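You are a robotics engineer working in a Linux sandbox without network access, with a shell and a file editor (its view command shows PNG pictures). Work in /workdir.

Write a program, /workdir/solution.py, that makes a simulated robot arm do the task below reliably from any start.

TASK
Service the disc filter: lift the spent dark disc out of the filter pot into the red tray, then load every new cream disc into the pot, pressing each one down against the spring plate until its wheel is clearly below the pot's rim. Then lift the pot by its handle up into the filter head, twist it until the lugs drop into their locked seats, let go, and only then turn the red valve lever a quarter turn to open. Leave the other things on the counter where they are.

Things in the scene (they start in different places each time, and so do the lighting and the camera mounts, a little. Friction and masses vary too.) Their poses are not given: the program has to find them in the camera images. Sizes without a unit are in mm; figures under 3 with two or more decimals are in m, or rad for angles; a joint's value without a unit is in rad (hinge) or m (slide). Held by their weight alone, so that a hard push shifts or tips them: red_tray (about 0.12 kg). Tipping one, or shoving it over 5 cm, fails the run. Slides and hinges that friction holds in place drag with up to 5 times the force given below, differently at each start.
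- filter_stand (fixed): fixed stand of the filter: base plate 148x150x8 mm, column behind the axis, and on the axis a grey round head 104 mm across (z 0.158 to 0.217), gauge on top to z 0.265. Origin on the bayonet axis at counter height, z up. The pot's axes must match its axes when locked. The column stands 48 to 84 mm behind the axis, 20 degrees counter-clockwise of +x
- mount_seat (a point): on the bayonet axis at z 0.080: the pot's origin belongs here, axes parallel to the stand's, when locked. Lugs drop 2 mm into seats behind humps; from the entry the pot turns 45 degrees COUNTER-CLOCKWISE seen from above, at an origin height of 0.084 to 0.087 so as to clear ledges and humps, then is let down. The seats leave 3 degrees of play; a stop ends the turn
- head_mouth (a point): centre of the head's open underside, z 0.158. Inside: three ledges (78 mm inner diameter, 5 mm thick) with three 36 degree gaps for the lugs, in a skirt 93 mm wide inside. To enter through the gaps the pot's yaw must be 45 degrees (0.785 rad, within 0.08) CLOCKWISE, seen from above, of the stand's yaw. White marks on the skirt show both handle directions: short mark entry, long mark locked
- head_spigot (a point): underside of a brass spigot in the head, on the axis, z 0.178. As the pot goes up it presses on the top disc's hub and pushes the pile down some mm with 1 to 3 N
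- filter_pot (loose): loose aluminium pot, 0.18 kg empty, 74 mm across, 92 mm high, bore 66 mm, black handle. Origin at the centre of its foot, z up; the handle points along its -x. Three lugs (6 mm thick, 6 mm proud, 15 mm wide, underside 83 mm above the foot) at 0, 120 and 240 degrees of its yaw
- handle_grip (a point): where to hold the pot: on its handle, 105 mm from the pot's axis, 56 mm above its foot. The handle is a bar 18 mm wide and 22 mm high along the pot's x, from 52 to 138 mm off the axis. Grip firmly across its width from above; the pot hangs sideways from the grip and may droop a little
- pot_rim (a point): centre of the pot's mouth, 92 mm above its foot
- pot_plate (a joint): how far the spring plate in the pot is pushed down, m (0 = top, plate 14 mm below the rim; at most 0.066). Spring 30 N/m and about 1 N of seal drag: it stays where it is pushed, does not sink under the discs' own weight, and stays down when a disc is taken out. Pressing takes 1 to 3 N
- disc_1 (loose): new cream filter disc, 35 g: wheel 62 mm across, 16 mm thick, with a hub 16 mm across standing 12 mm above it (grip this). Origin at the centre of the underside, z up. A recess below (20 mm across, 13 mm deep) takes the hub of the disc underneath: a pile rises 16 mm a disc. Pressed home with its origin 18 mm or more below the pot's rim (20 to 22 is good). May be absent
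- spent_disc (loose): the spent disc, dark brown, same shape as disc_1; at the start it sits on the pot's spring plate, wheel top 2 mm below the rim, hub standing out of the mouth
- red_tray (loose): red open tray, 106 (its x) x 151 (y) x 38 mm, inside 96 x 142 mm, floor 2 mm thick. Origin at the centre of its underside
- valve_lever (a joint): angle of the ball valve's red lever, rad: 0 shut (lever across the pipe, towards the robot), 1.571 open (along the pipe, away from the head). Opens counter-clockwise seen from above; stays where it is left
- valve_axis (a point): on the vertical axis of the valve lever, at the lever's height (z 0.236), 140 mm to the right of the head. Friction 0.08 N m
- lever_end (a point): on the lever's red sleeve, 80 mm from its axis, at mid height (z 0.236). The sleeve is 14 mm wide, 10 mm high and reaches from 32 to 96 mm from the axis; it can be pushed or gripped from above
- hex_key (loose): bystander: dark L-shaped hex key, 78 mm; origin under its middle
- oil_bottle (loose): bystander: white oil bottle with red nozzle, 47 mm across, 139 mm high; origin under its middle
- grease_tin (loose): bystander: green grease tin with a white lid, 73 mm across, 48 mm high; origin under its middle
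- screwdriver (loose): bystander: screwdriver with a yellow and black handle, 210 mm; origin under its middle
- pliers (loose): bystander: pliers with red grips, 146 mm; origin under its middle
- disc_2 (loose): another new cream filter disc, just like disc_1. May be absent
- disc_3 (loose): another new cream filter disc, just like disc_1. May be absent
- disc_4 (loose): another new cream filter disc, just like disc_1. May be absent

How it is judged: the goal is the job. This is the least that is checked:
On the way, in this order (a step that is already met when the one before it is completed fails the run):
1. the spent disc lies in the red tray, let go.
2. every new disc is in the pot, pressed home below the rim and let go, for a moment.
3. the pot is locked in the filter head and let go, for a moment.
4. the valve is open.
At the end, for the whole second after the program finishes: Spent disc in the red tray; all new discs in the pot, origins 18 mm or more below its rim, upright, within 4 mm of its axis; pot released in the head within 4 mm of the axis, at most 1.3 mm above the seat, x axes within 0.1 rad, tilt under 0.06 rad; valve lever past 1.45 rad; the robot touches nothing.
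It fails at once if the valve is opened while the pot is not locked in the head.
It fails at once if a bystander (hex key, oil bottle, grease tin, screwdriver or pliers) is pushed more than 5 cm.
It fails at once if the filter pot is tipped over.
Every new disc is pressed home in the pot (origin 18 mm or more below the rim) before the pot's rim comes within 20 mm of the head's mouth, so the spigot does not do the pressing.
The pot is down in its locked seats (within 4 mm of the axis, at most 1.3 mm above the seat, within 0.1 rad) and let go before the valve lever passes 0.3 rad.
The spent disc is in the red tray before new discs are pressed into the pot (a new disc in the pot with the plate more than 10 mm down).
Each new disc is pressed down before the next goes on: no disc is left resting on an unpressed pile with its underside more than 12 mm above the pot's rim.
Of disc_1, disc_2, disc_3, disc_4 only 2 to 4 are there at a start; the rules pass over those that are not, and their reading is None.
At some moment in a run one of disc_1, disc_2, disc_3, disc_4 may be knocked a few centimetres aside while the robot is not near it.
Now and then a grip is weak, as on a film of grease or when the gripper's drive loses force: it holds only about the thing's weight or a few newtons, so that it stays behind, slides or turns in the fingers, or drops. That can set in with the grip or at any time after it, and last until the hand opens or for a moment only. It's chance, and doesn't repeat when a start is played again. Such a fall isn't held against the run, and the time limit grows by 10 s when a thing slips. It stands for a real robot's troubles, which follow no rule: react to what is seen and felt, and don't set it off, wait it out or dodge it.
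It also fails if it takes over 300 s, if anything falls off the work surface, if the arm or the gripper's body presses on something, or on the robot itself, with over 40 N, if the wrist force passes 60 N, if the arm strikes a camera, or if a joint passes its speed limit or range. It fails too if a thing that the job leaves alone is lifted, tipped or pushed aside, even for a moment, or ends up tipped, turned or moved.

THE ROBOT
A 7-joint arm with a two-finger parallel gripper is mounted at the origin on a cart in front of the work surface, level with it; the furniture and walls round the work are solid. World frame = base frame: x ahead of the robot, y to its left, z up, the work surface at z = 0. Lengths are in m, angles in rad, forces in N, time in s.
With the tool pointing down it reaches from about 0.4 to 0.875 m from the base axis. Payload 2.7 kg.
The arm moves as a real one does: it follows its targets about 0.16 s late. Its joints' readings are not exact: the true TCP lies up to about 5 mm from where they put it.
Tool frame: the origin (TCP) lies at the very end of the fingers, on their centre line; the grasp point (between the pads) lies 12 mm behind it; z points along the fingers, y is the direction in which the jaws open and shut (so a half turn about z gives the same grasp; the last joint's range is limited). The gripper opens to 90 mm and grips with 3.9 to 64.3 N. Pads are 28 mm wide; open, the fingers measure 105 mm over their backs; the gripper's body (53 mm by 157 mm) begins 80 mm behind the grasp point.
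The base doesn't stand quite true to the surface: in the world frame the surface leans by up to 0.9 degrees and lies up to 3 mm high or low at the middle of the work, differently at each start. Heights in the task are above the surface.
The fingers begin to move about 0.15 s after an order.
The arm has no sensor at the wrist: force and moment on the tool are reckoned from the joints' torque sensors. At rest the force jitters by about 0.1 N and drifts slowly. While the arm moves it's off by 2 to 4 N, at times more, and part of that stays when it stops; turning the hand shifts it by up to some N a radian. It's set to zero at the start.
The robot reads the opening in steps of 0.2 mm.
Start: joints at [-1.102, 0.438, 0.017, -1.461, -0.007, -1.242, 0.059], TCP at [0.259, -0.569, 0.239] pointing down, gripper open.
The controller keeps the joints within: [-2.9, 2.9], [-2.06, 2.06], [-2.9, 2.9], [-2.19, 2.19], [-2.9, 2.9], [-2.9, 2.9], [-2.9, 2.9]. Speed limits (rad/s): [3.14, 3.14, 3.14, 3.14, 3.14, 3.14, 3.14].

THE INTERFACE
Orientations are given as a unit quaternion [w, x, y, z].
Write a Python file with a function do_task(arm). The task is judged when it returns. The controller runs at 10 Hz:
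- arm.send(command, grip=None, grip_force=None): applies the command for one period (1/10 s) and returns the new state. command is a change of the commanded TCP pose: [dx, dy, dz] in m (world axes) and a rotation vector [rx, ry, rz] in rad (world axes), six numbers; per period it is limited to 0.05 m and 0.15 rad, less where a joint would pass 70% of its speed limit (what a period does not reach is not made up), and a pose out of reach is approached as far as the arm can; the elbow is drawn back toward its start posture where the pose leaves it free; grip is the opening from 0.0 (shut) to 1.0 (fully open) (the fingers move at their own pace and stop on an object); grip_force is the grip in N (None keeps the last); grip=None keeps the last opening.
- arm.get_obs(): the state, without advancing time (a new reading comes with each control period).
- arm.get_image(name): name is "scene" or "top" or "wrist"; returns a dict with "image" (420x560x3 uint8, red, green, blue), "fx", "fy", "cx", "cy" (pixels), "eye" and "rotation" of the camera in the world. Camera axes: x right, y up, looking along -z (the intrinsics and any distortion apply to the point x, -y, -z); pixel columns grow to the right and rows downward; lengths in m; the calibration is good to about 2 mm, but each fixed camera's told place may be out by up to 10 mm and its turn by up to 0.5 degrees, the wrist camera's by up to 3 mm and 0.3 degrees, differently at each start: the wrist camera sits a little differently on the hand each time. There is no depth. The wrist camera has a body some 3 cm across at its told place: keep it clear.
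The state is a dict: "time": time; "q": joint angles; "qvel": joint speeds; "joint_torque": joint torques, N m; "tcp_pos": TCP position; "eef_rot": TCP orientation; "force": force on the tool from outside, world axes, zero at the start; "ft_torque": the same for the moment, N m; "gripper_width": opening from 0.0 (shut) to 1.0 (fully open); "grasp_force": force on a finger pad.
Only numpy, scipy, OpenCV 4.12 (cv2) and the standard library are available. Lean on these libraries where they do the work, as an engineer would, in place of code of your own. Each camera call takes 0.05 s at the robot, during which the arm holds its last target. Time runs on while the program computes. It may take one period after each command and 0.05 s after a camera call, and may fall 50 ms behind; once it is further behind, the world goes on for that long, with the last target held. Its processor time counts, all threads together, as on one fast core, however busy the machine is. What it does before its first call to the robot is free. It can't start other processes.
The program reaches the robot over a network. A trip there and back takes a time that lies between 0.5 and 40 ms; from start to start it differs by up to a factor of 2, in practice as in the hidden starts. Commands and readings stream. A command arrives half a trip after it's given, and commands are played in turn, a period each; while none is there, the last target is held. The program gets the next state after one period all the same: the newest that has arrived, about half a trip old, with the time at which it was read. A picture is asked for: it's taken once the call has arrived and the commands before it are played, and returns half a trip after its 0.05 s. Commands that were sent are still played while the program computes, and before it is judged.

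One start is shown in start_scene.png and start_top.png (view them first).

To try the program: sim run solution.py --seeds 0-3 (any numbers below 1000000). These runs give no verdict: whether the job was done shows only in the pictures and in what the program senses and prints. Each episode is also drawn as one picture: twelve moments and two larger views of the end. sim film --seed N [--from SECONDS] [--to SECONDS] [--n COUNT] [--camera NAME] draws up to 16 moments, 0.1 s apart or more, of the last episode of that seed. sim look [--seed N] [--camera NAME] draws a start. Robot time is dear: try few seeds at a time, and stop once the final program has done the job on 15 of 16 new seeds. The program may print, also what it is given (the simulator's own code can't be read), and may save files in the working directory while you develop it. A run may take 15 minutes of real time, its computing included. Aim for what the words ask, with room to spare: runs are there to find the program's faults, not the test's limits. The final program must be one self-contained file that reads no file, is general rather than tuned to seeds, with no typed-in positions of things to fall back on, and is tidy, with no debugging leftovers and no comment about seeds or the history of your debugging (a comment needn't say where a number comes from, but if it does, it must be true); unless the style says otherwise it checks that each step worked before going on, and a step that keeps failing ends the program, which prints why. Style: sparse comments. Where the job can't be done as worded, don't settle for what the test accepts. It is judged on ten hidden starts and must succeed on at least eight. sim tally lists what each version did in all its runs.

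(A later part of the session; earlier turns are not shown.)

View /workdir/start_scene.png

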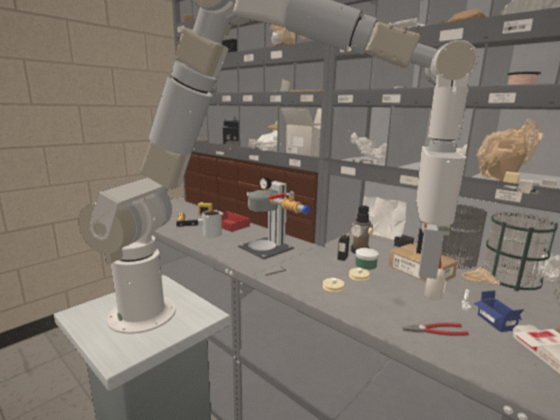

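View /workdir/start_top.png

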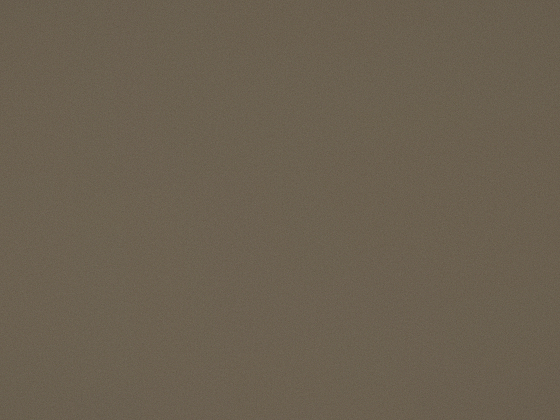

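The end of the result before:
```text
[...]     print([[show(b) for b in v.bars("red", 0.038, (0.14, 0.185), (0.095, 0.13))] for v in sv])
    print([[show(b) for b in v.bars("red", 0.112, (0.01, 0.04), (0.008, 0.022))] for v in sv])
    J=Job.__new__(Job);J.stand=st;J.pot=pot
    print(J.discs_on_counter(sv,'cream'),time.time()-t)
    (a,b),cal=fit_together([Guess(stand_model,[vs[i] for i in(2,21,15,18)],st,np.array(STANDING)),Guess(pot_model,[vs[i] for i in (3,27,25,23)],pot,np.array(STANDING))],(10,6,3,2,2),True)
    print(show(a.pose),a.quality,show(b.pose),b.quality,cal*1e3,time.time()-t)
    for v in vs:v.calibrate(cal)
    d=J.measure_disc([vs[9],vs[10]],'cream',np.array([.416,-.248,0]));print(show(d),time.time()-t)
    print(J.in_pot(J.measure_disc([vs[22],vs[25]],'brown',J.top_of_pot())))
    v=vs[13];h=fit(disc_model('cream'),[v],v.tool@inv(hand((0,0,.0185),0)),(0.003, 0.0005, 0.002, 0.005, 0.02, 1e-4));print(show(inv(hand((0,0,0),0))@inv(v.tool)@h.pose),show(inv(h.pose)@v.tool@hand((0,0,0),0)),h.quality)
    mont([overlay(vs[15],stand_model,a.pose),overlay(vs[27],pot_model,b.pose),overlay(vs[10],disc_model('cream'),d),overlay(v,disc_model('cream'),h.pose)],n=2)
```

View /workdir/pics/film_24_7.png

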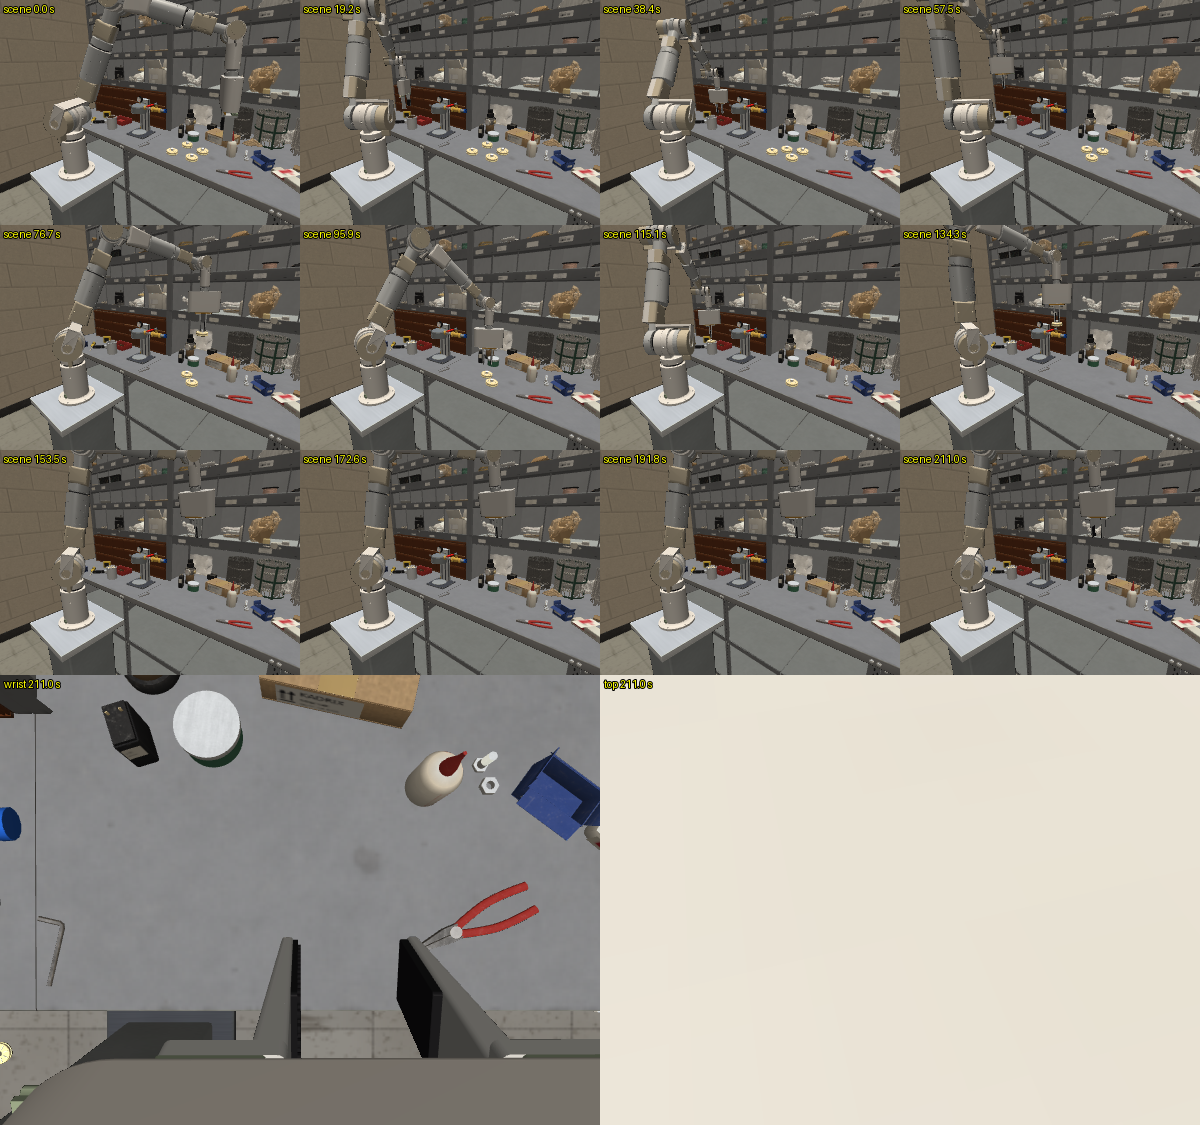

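```bash
cd /workdir && awk 'length>120{print FILENAME": "FNR": "length}' solution.py; python3 - <<'E'
import ast,re,collections
s=open('solution.py').read();t=ast.parse(s)
names=collections.Counter(re.findall(r'[A-Za-z_]\w*',s))
defs=set()
for n in ast.walk(t):
    if isinstance(n,(ast.FunctionDef,ast.ClassDef)):defs.add(n.name)
    if isinstance(n,ast.Name) and isinstance(n.ctx,ast.Store):defs.add(n.id)
    if isinstance(n,ast.Attribute) and isinstance(n.ctx,ast.Store):defs.add(n.attr)
    if isinstance(n,ast.alias):defs.add(n.name)
print([d for d in defs if names[d]<2])
E
grep -n -i "seed\|debug\|todo" solution.py
cat > dev/idle.py <<'E'
def do_task(arm):
    for _ in range(30): arm.send([0]*6)
E
sim run dev/idle.py --seeds 7; sim tally | tail -3
```

```text
solution.py: 921: 121
['do_task']
seed 7: ran (4.33 s)
  peaks (forces smoothed over 0.04 s; joint_speed as a share of its limit): {'wrist_N': 0.02, 'joint_speed': 0.0}
seed 7 drawn, picture: /workdir/pics/film_25_7.png
1 run
version 17, dev/run.py: 1 runs, on seeds 7; peak wrist force 14 N, highest fall 738 mm, largest shift of a thing to be left alone 6 mm
version 18, dev/idle.py: 1 runs, on seeds 7; peak wrist force 0 N, highest fall 0 mm, largest shift of a thing to be left alone 6 mm
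The program as it stands hasn't run.
```

```bash
cd /workdir && python3 - <<'E'
s=open('solution.py').read()
old='''                yaw = yaw_of(inv(self.stand) @ guess)
                fits.append(fit(handle_model, views, self.in_head(SEAT_Z, yaw), (0.001, 0.001, 0.003, 0.003, 0.01, 0.1)))
'''
new='''                seated = self.in_head(SEAT_Z, yaw_of(inv(self.stand) @ guess))
                fits.append(fit(handle_model, views, seated, (0.001, 0.001, 0.003, 0.003, 0.01, 0.1)))
'''
assert old in s
open('solution.py','w').write(s.replace(old,new))
E
sim run solution.py --seeds 100-103
```

```text
seed 100: ran (194.43 s, 2.88 s of it while the program computed)
  peaks (forces smoothed over 0.04 s; joint_speed as a share of its limit): {'wrist_N': 9.22, 'joint_speed': 0.63}
  printed:
      9.4 s  find the things: done
     24.5 s  calibrate: done
     39.8 s  take out the spent disc: done
             disc 21.1 mm below the rim, 0.8 mm off the axis
     63.7 s  load disc 1 of 4: done
             disc 21.1 mm below the rim, 0.8 mm off the axis
     87.9 s  load disc 2 of 4: done
     98.6 s  load disc 3 of 4: it slipped out of the fingers
             disc 20.9 mm below the rim, 0.6 mm off the axis
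    121.6 s  load disc 3 of 4: done
             disc 20.8 mm below the rim, 0.6 mm off the axis
    146.7 s  load disc 4 of 4: done
             pot 0.1 mm above its seat, turned -0.003 rad from it
    178.2 s  lock the pot: done
             lever at 1.56 rad
    193.0 s  open the valve: done
seed 101: ran (137.65 s, 2.43 s of it while the program computed)
  peaks (forces smoothed over 0.04 s; joint_speed as a share of its limit): {'wrist_N': 10.42, 'joint_speed': 0.66}
  printed:
      9.4 s  find the things: done
     24.6 s  calibrate: done
     39.7 s  take out the spent disc: done
             disc 21.0 mm below the rim, 0.9 mm off the axis
     64.4 s  load disc 1 of 2: done
             disc 21.0 mm below the rim, 1.3 mm off the axis
     89.5 s  load disc 2 of 2: done
             pot -0.2 mm above its seat, turned -0.002 rad from it
    121.3 s  lock the pot: done
             lever at 1.56 rad
    136.2 s  open the valve: done
seed 102: ran (179.22 s, 2.97 s of it while the program computed)
  peaks (forces smoothed over 0.04 s; joint_speed as a share of its limit): {'wrist_N': 8.99, 'joint_speed': 0.65}
  printed:
      9.4 s  find the things: done
     24.4 s  calibrate: done
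     39.5 s  take out the spent disc: done
             disc 21.2 mm below the rim, 0.8 mm off the axis
     63.9 s  load disc 1 of 3: done
     74.3 s  load disc 2 of 3: it slipped out of the fingers
             disc 21.2 mm below the rim, 0.8 mm off the axis
     97.6 s  load disc 2 of 3: done
    108.6 s  load disc 3 of 3: it slipped out of the fingers
             disc 21.1 mm below the rim, 0.8 mm off the axis
    131.8 s  load disc 3 of 3: done
             pot -0.2 mm above its seat, turned -0.002 rad from it
    163.1 s  lock the pot: done
             lever at 1.56 rad
    177.8 s  open the valve: done
seed 103: ran (164.77 s, 2.78 s of it while the program computed)
  peaks (forces smoothed over 0.04 s; joint_speed as a share of its limit): {'wrist_N': 17.84, 'joint_speed': 0.62}
  printed:
      9.4 s  find the things: done
     25.1 s  calibrate: done
     40.2 s  take out the spent disc: done
             disc 21.0 mm below the rim, 1.0 mm off the axis
     65.3 s  load disc 1 of 3: done
             disc 20.9 mm below the rim, 0.8 mm off the axis
     91.6 s  load disc 2 of 3: done
             disc 21.1 mm below the rim, 1.1 mm off the axis
    116.9 s  load disc 3 of 3: done
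             pot 0.5 mm above its seat, turned -0.003 rad from it
    148.5 s  lock the pot: done
             lever at 1.56 rad
    163.4 s  open the valve: done
seed 100 drawn, picture: /workdir/pics/film_29_100.png
seed 101 drawn, picture: /workdir/pics/film_29_101.png
seed 102 drawn, picture: /workdir/pics/film_29_102.png
seed 103 drawn, picture: /workdir/pics/film_29_103.png
4 run
```

View /workdir/pics/film_29_100.png

```bash
cd /workdir && sim run solution.py --seeds 104-107; sim tally | tail -2
```

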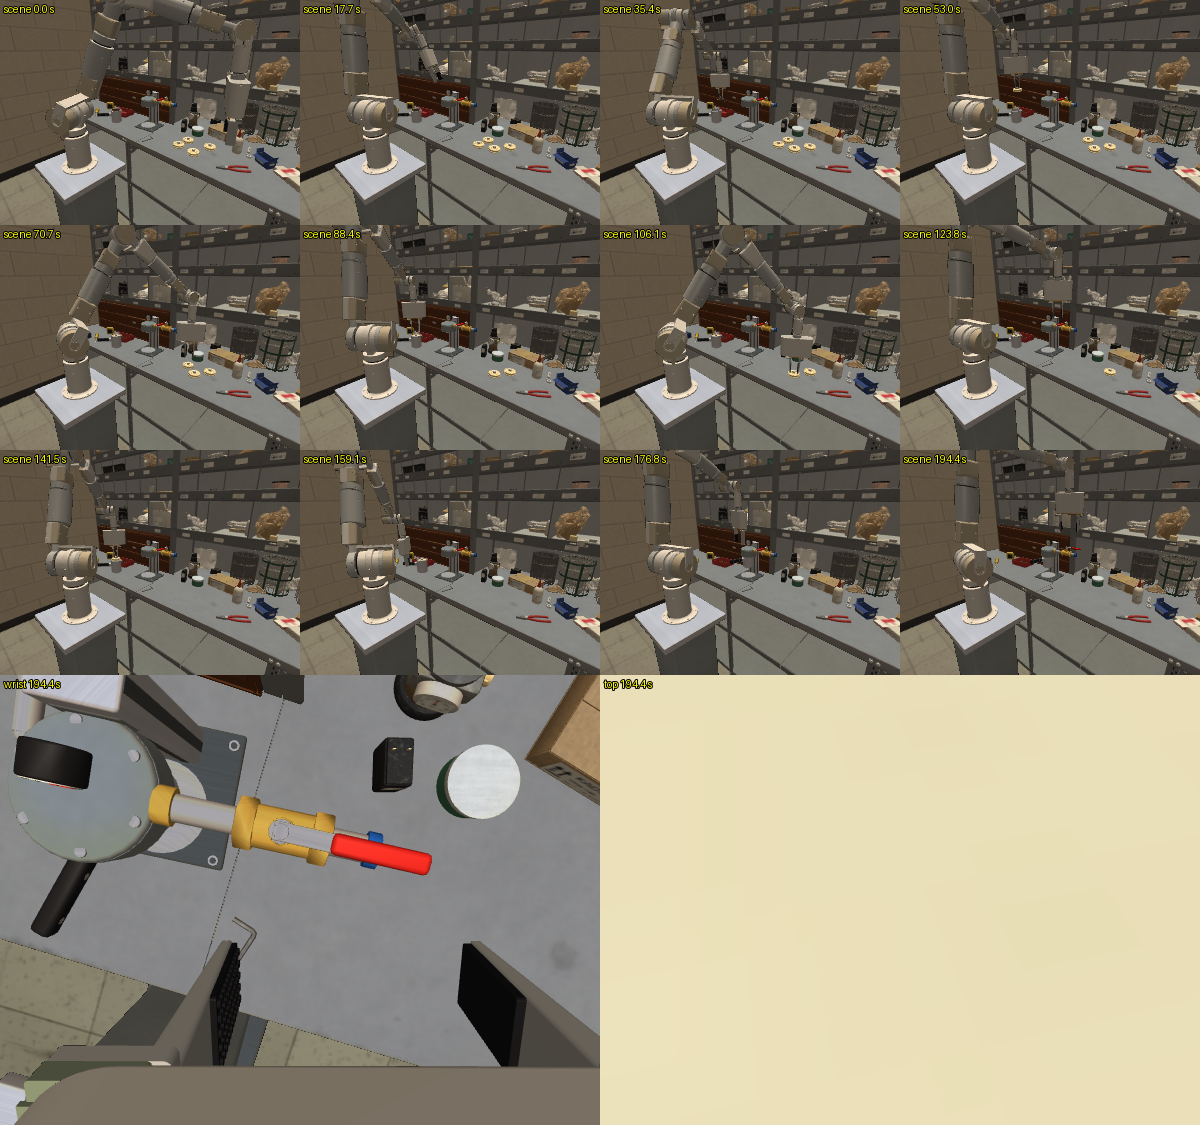

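```text
seed 104: ran (161.6 s, 2.4 s of it while the program computed)
  peaks (forces smoothed over 0.04 s; joint_speed as a share of its limit): {'wrist_N': 10.63, 'joint_speed': 0.63}
  printed:
      9.8 s  find the things: done
     24.7 s  calibrate: done
     39.8 s  take out the spent disc: done
             disc 21.3 mm below the rim, 0.8 mm off the axis
     63.7 s  load disc 1 of 3: done
             disc 21.2 mm below the rim, 0.9 mm off the axis
     89.0 s  load disc 2 of 3: done
             disc 21.2 mm below the rim, 0.9 mm off the axis
    114.5 s  load disc 3 of 3: done
             pot 0.5 mm above its seat, turned 0.000 rad from it
    145.6 s  lock the pot: done
             lever at 1.56 rad
    160.2 s  open the valve: done
seed 105: ran (165.27 s, 2.47 s of it while the program computed)
  peaks (forces smoothed over 0.04 s; joint_speed as a share of its limit): {'wrist_N': 15.51, 'joint_speed': 0.66}
  printed:
      9.4 s  find the things: done
     24.8 s  calibrate: done
     39.9 s  take out the spent disc: done
             disc 20.7 mm below the rim, 0.6 mm off the axis
     64.5 s  load disc 1 of 3: done
             disc 20.9 mm below the rim, 0.7 mm off the axis
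     92.4 s  load disc 2 of 3: done
             disc 20.8 mm below the rim, 0.8 mm off the axis
    117.3 s  load disc 3 of 3: done
             pot -0.1 mm above its seat, turned -0.003 rad from it
    149.0 s  lock the pot: done
             lever at 1.56 rad
    163.9 s  open the valve: done
seed 106: ran (137.92 s, 1.77 s of it while the program computed)
  peaks (forces smoothed over 0.04 s; joint_speed as a share of its limit): {'wrist_N': 21.03, 'joint_speed': 0.67}
  printed:
      9.4 s  find the things: done
     24.6 s  calibrate: done
     39.8 s  take out the spent disc: done
             disc 20.4 mm below the rim, 0.7 mm off the axis
     65.2 s  load disc 1 of 2: done
             disc 20.3 mm below the rim, 0.4 mm off the axis
     90.1 s  load disc 2 of 2: done
             pot 0.6 mm above its seat, turned -0.001 rad from it
    121.6 s  lock the pot: done
             lever at 1.56 rad
    136.5 s  open the valve: done
seed 107: ran (174.17 s, 2.58 s of it while the program computed)
  peaks (forces smoothed over 0.04 s; joint_speed as a share of its limit): {'wrist_N': 16.76, 'joint_speed': 0.67}
  printed:
      9.4 s  find the things: done
     24.8 s  calibrate: done
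     40.1 s  take out the spent disc: done
             disc 22.1 mm below the rim, 1.2 mm off the axis
     64.6 s  load disc 1 of 3: done
             disc 19.0 mm below the rim, 1.6 mm off the axis
             disc 21.0 mm below the rim, 1.7 mm off the axis
    100.0 s  load disc 2 of 3: done
             disc 21.2 mm below the rim, 1.1 mm off the axis
    125.4 s  load disc 3 of 3: done
             pot 0.0 mm above its seat, turned -0.002 rad from it
    157.8 s  lock the pot: done
             lever at 1.56 rad
    172.8 s  open the valve: done
seed 104 drawn, picture: /workdir/pics/film_33_104.png
seed 105 drawn, picture: /workdir/pics/film_33_105.png
seed 106 drawn, picture: /workdir/pics/film_33_106.png
seed 107 drawn, picture: /workdir/pics/film_33_107.png
4 run
version 18, dev/idle.py: 1 runs, on seeds 7; peak wrist force 0 N, highest fall 0 mm, largest shift of a thing to be left alone 6 mm
version 19, solution.py as it stands: 8 runs, on seeds 100-107; peak wrist force 21 N, highest fall 1 mm, largest shift of a thing to be left alone 6 mm
```

```bash
cd /workdir && sim run solution.py --seeds 108-111
```

```text
seed 108: ran (200.28 s, 3.5 s of it while the program computed)
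  peaks (forces smoothed over 0.04 s; joint_speed as a share of its limit): {'wrist_N': 12.13, 'joint_speed': 0.67}
  printed:
      9.9 s  find the things: done
     25.6 s  calibrate: done
     40.8 s  take out the spent disc: done
             disc 19.0 mm below the rim, 1.6 mm off the axis
             disc 21.5 mm below the rim, 1.4 mm off the axis
     76.1 s  load disc 1 of 4: done
             disc 21.7 mm below the rim, 0.8 mm off the axis
    101.3 s  load disc 2 of 4: done
             disc 20.9 mm below the rim, 0.8 mm off the axis
    126.4 s  load disc 3 of 4: done
             disc 21.0 mm below the rim, 0.8 mm off the axis
    151.9 s  load disc 4 of 4: done
             pot 0.8 mm above its seat, turned 0.002 rad from it
    183.9 s  lock the pot: done
             lever at 1.56 rad
    198.9 s  open the valve: done
seed 109: ran (140.53 s, 2.38 s of it while the program computed)
  peaks (forces smoothed over 0.04 s; joint_speed as a share of its limit): {'wrist_N': 16.08, 'joint_speed': 0.66}
  printed:
      9.4 s  find the things: done
     24.7 s  calibrate: done
     40.0 s  take out the spent disc: done
             disc 20.7 mm below the rim, 0.6 mm off the axis
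     66.5 s  load disc 1 of 2: done
             disc 21.2 mm below the rim, 1.1 mm off the axis
     92.2 s  load disc 2 of 2: done
             pot 0.2 mm above its seat, turned -0.002 rad from it
    124.3 s  lock the pot: done
             lever at 1.56 rad
    139.1 s  open the valve: done
seed 110: ran (137.39 s, 2.51 s of it while the program computed)
  peaks (forces smoothed over 0.04 s; joint_speed as a share of its limit): {'wrist_N': 12.51, 'joint_speed': 0.66}
  printed:
      9.4 s  find the things: done
     24.6 s  calibrate: done
     39.9 s  take out the spent disc: done
             disc 21.7 mm below the rim, 0.7 mm off the axis
     64.7 s  load disc 1 of 2: done
             disc 22.1 mm below the rim, 1.0 mm off the axis
     89.8 s  load disc 2 of 2: done
             pot 0.7 mm above its seat, turned 0.000 rad from it
    121.3 s  lock the pot: done
             lever at 1.56 rad
    136.0 s  open the valve: done
seed 111: ran (150.68 s, 2.77 s of it while the program computed)
  peaks (forces smoothed over 0.04 s; joint_speed as a share of its limit): {'wrist_N': 21.15, 'joint_speed': 0.67}
  printed:
      9.4 s  find the things: done
     25.1 s  calibrate: done
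             it slipped out of the fingers
     36.8 s  take out the spent disc: the disc is not in the tray
     52.2 s  take out the spent disc: done
             disc 20.6 mm below the rim, 0.4 mm off the axis
     77.9 s  load disc 1 of 2: done
             disc 20.5 mm below the rim, 0.7 mm off the axis
    103.1 s  load disc 2 of 2: done
             pot 0.3 mm above its seat, turned 0.002 rad from it
    134.4 s  lock the pot: done
             lever at 1.56 rad
    149.3 s  open the valve: done
seed 108 drawn, picture: /workdir/pics/film_37_108.png
seed 109 drawn, picture: /workdir/pics/film_37_109.png
seed 110 drawn, picture: /workdir/pics/film_37_110.png
seed 111 drawn, picture: /workdir/pics/film_37_111.png
4 run
```

```bash
cd /workdir && sim run solution.py --seeds 112-115; sim tally | tail -1
```

```text
seed 112: ran (153.25 s, 2.61 s of it while the program computed)
  peaks (forces smoothed over 0.04 s; joint_speed as a share of its limit): {'wrist_N': 12.94, 'joint_speed': 0.64}
  printed:
      9.8 s  find the things: done
     25.1 s  calibrate: done
     40.3 s  take out the spent disc: done
             disc 21.1 mm below the rim, 0.8 mm off the axis
     65.5 s  load disc 1 of 2: done
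             disc 20.8 mm below the rim, 0.7 mm off the axis
     91.7 s  load disc 2 of 2: done
    103.7 s  lock the pot: the pot has moved in the fingers
             pot -0.1 mm above its seat, turned -0.000 rad from it
    136.0 s  lock the pot: done
             lever at 1.56 rad
    151.9 s  open the valve: done
seed 113: ran (135.93 s, 2.12 s of it while the program computed)
  peaks (forces smoothed over 0.04 s; joint_speed as a share of its limit): {'wrist_N': 9.88, 'joint_speed': 0.66}
  printed:
      9.8 s  find the things: done
     24.5 s  calibrate: done
     39.8 s  take out the spent disc: done
             disc 21.2 mm below the rim, 0.9 mm off the axis
     63.8 s  load disc 1 of 2: done
             disc 20.4 mm below the rim, 0.7 mm off the axis
     88.4 s  load disc 2 of 2: done
             pot 0.5 mm above its seat, turned -0.002 rad from it
    119.9 s  lock the pot: done
             lever at 1.56 rad
    134.5 s  open the valve: done
seed 114: ran (160.9 s, 2.67 s of it while the program computed)
  peaks (forces smoothed over 0.04 s; joint_speed as a share of its limit): {'wrist_N': 12.61, 'joint_speed': 0.63}
  printed:
      9.9 s  find the things: done
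     25.1 s  calibrate: done
     40.3 s  take out the spent disc: done
             disc 20.9 mm below the rim, 0.9 mm off the axis
     66.0 s  load disc 1 of 2: done
     76.6 s  load disc 2 of 2: it slipped out of the fingers
             disc 21.1 mm below the rim, 1.0 mm off the axis
     99.9 s  load disc 2 of 2: done
    112.8 s  lock the pot: the pot has moved in the fingers
             pot 0.5 mm above its seat, turned -0.001 rad from it
    144.8 s  lock the pot: done
             lever at 1.56 rad
    159.5 s  open the valve: done
seed 115: ran (193.78 s, 2.82 s of it while the program computed)
  peaks (forces smoothed over 0.04 s; joint_speed as a share of its limit): {'wrist_N': 18.48, 'joint_speed': 0.64}
  printed:
      9.4 s  find the things: done
     24.7 s  calibrate: done
     40.0 s  take out the spent disc: done
             disc 22.2 mm below the rim, 1.4 mm off the axis
     66.1 s  load disc 1 of 4: done
             disc 21.1 mm below the rim, 0.8 mm off the axis
     94.4 s  load disc 2 of 4: done
             disc 21.3 mm below the rim, 1.2 mm off the axis
    119.8 s  load disc 3 of 4: done
             disc 21.2 mm below the rim, 1.0 mm off the axis
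    145.0 s  load disc 4 of 4: done
             pot -0.0 mm above its seat, turned -0.001 rad from it
    177.3 s  lock the pot: done
             lever at 1.56 rad
    192.4 s  open the valve: done
seed 112 drawn, picture: /workdir/pics/film_41_112.png
seed 113 drawn, picture: /workdir/pics/film_41_113.png
seed 114 drawn, picture: /workdir/pics/film_41_114.png
seed 115 drawn, picture: /workdir/pics/film_41_115.png
4 run
version 19, solution.py as it stands: 16 runs, on seeds 100-115; peak wrist force 21 N, highest fall 3 mm, largest shift of a thing to be left alone 6 mm
```

```bash
cd /workdir && python3 - <<'E'
import cv2,glob,numpy as np
for part,seeds in enumerate((range(100,108),range(108,116))):
    rows=[]
    for s in seeds:
        im=cv2.imread(glob.glob(f'pics/film_*_{s}.png')[0])
        a=cv2.resize(im[80:200,70:290],None,fx=2,fy=2,interpolation=cv2.INTER_CUBIC)
        b=cv2.resize(im[530:650,970:1190],None,fx=2,fy=2,interpolation=cv2.INTER_CUBIC)
        c=cv2.resize(im[675:1125,0:600],(320,240))
        r=np.hstack([a,b,c]);cv2.putText(r,str(s),(5,25),0,.9,(0,255,255),2);rows.append(r)
    cv2.imwrite(f'dev/end{part}.png',np.vstack(rows))
E
```

View /workdir/dev/end0.png

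View /workdir/dev/end1.png

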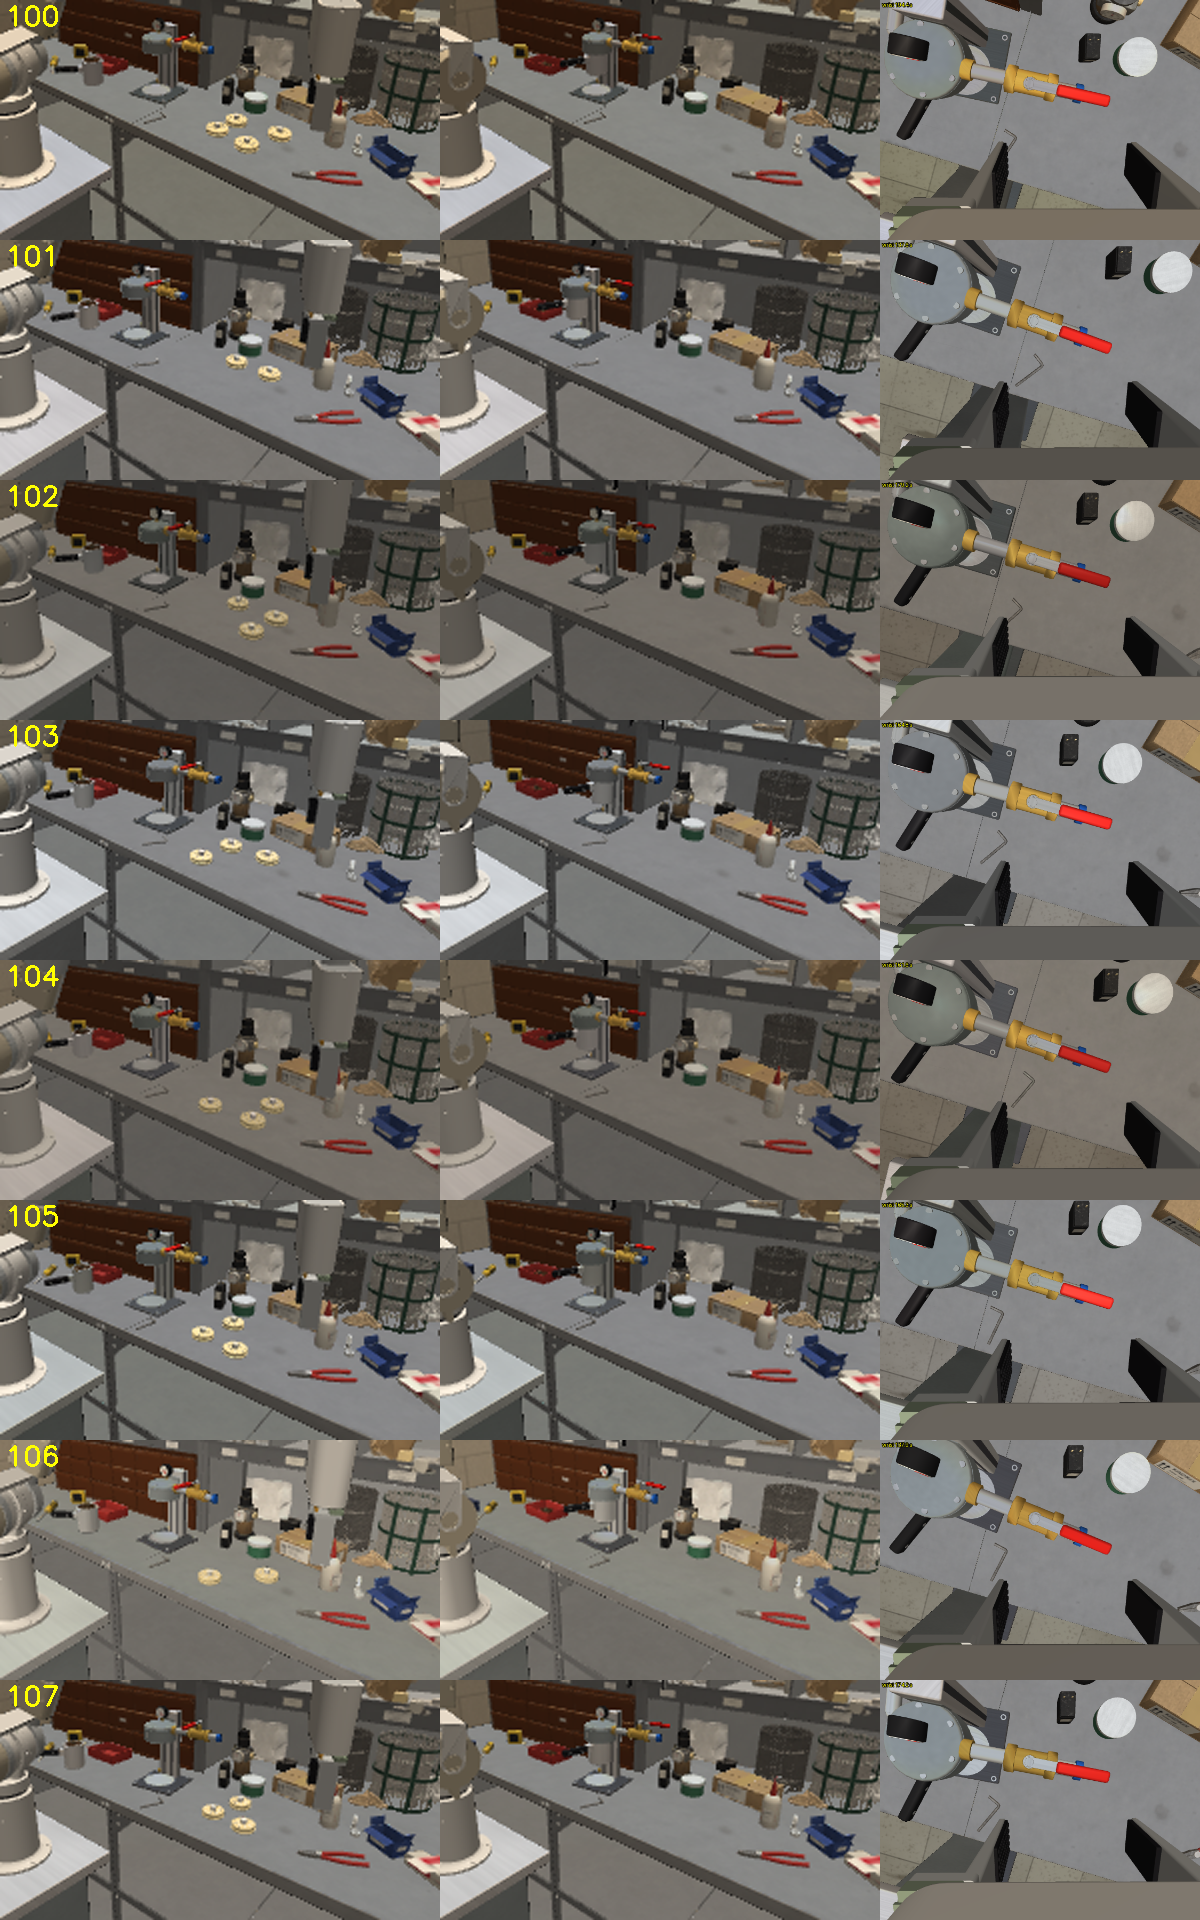

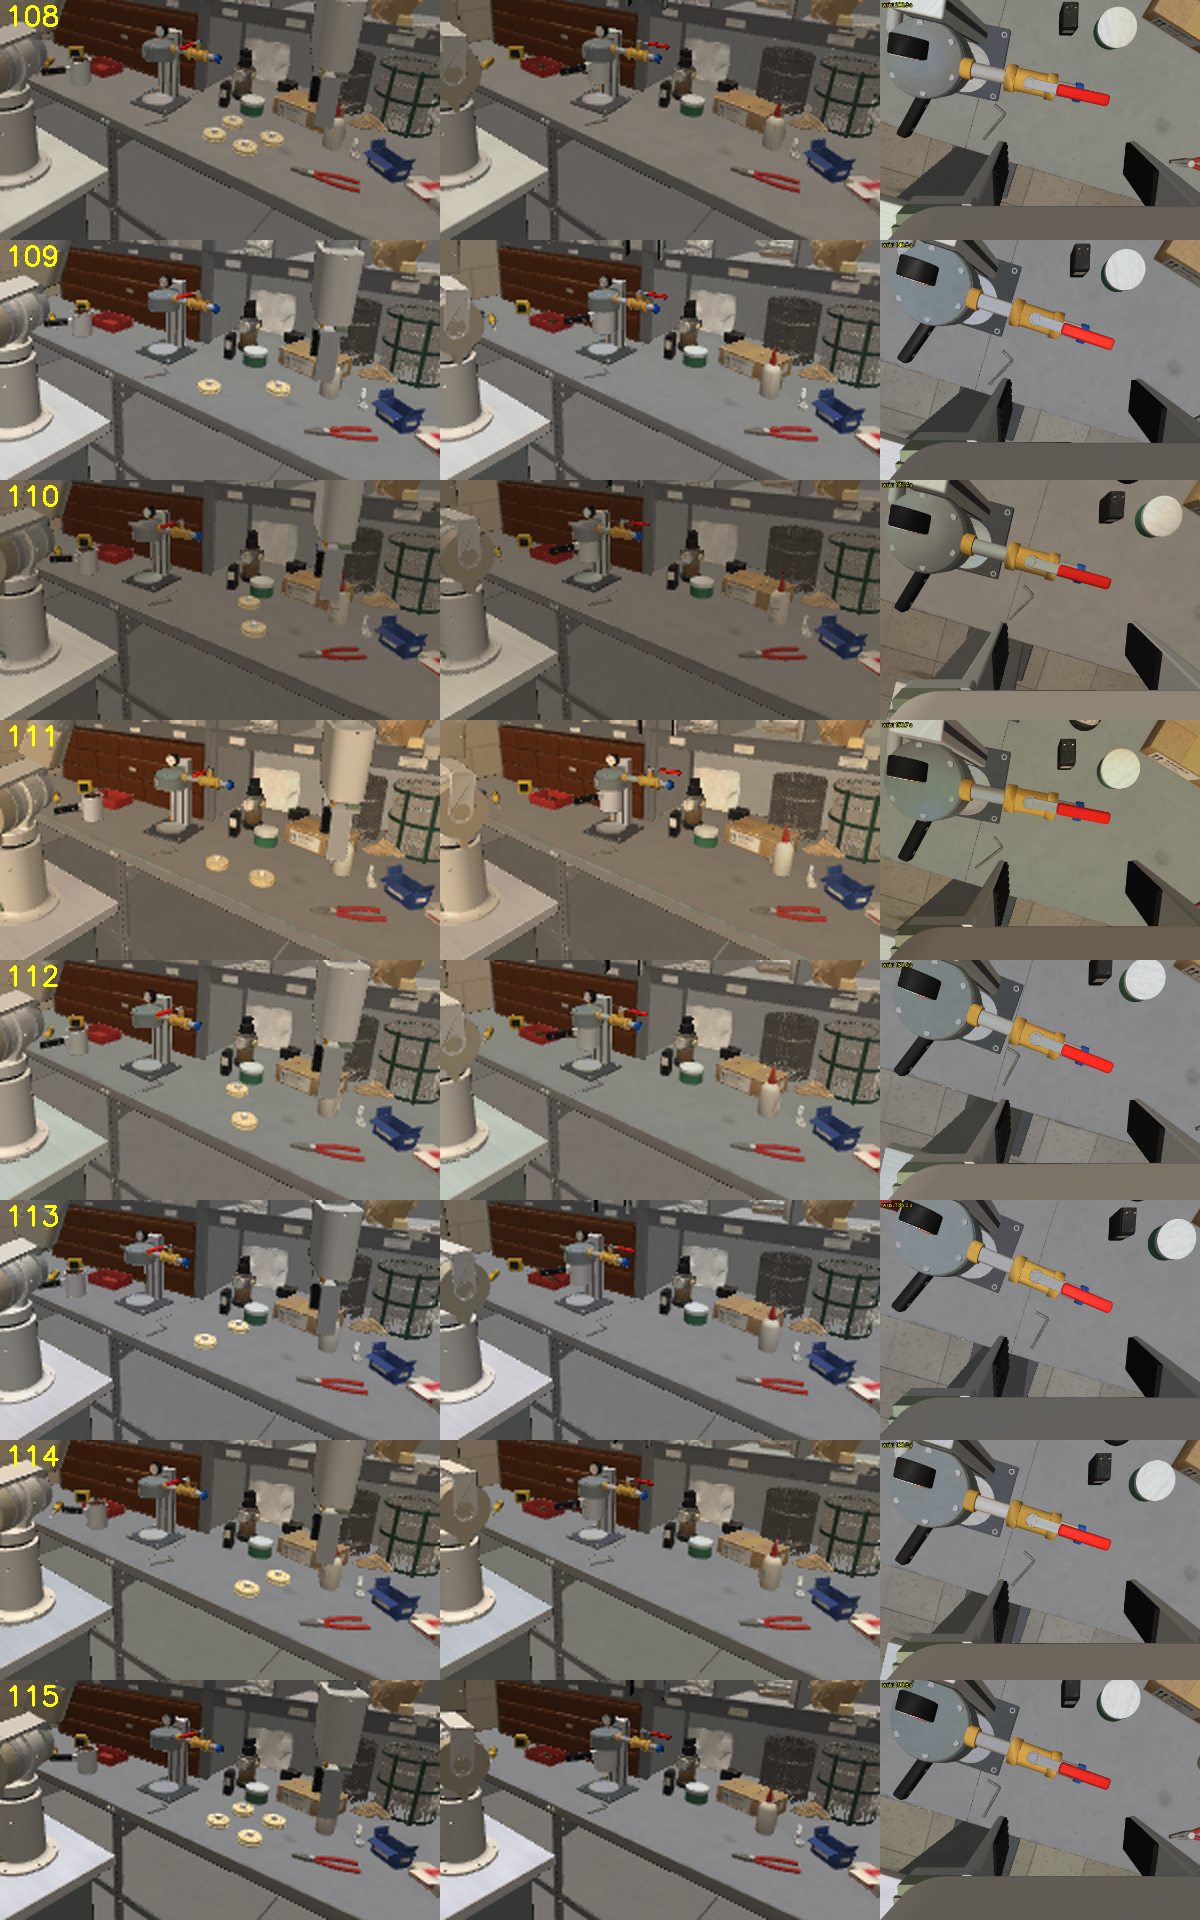

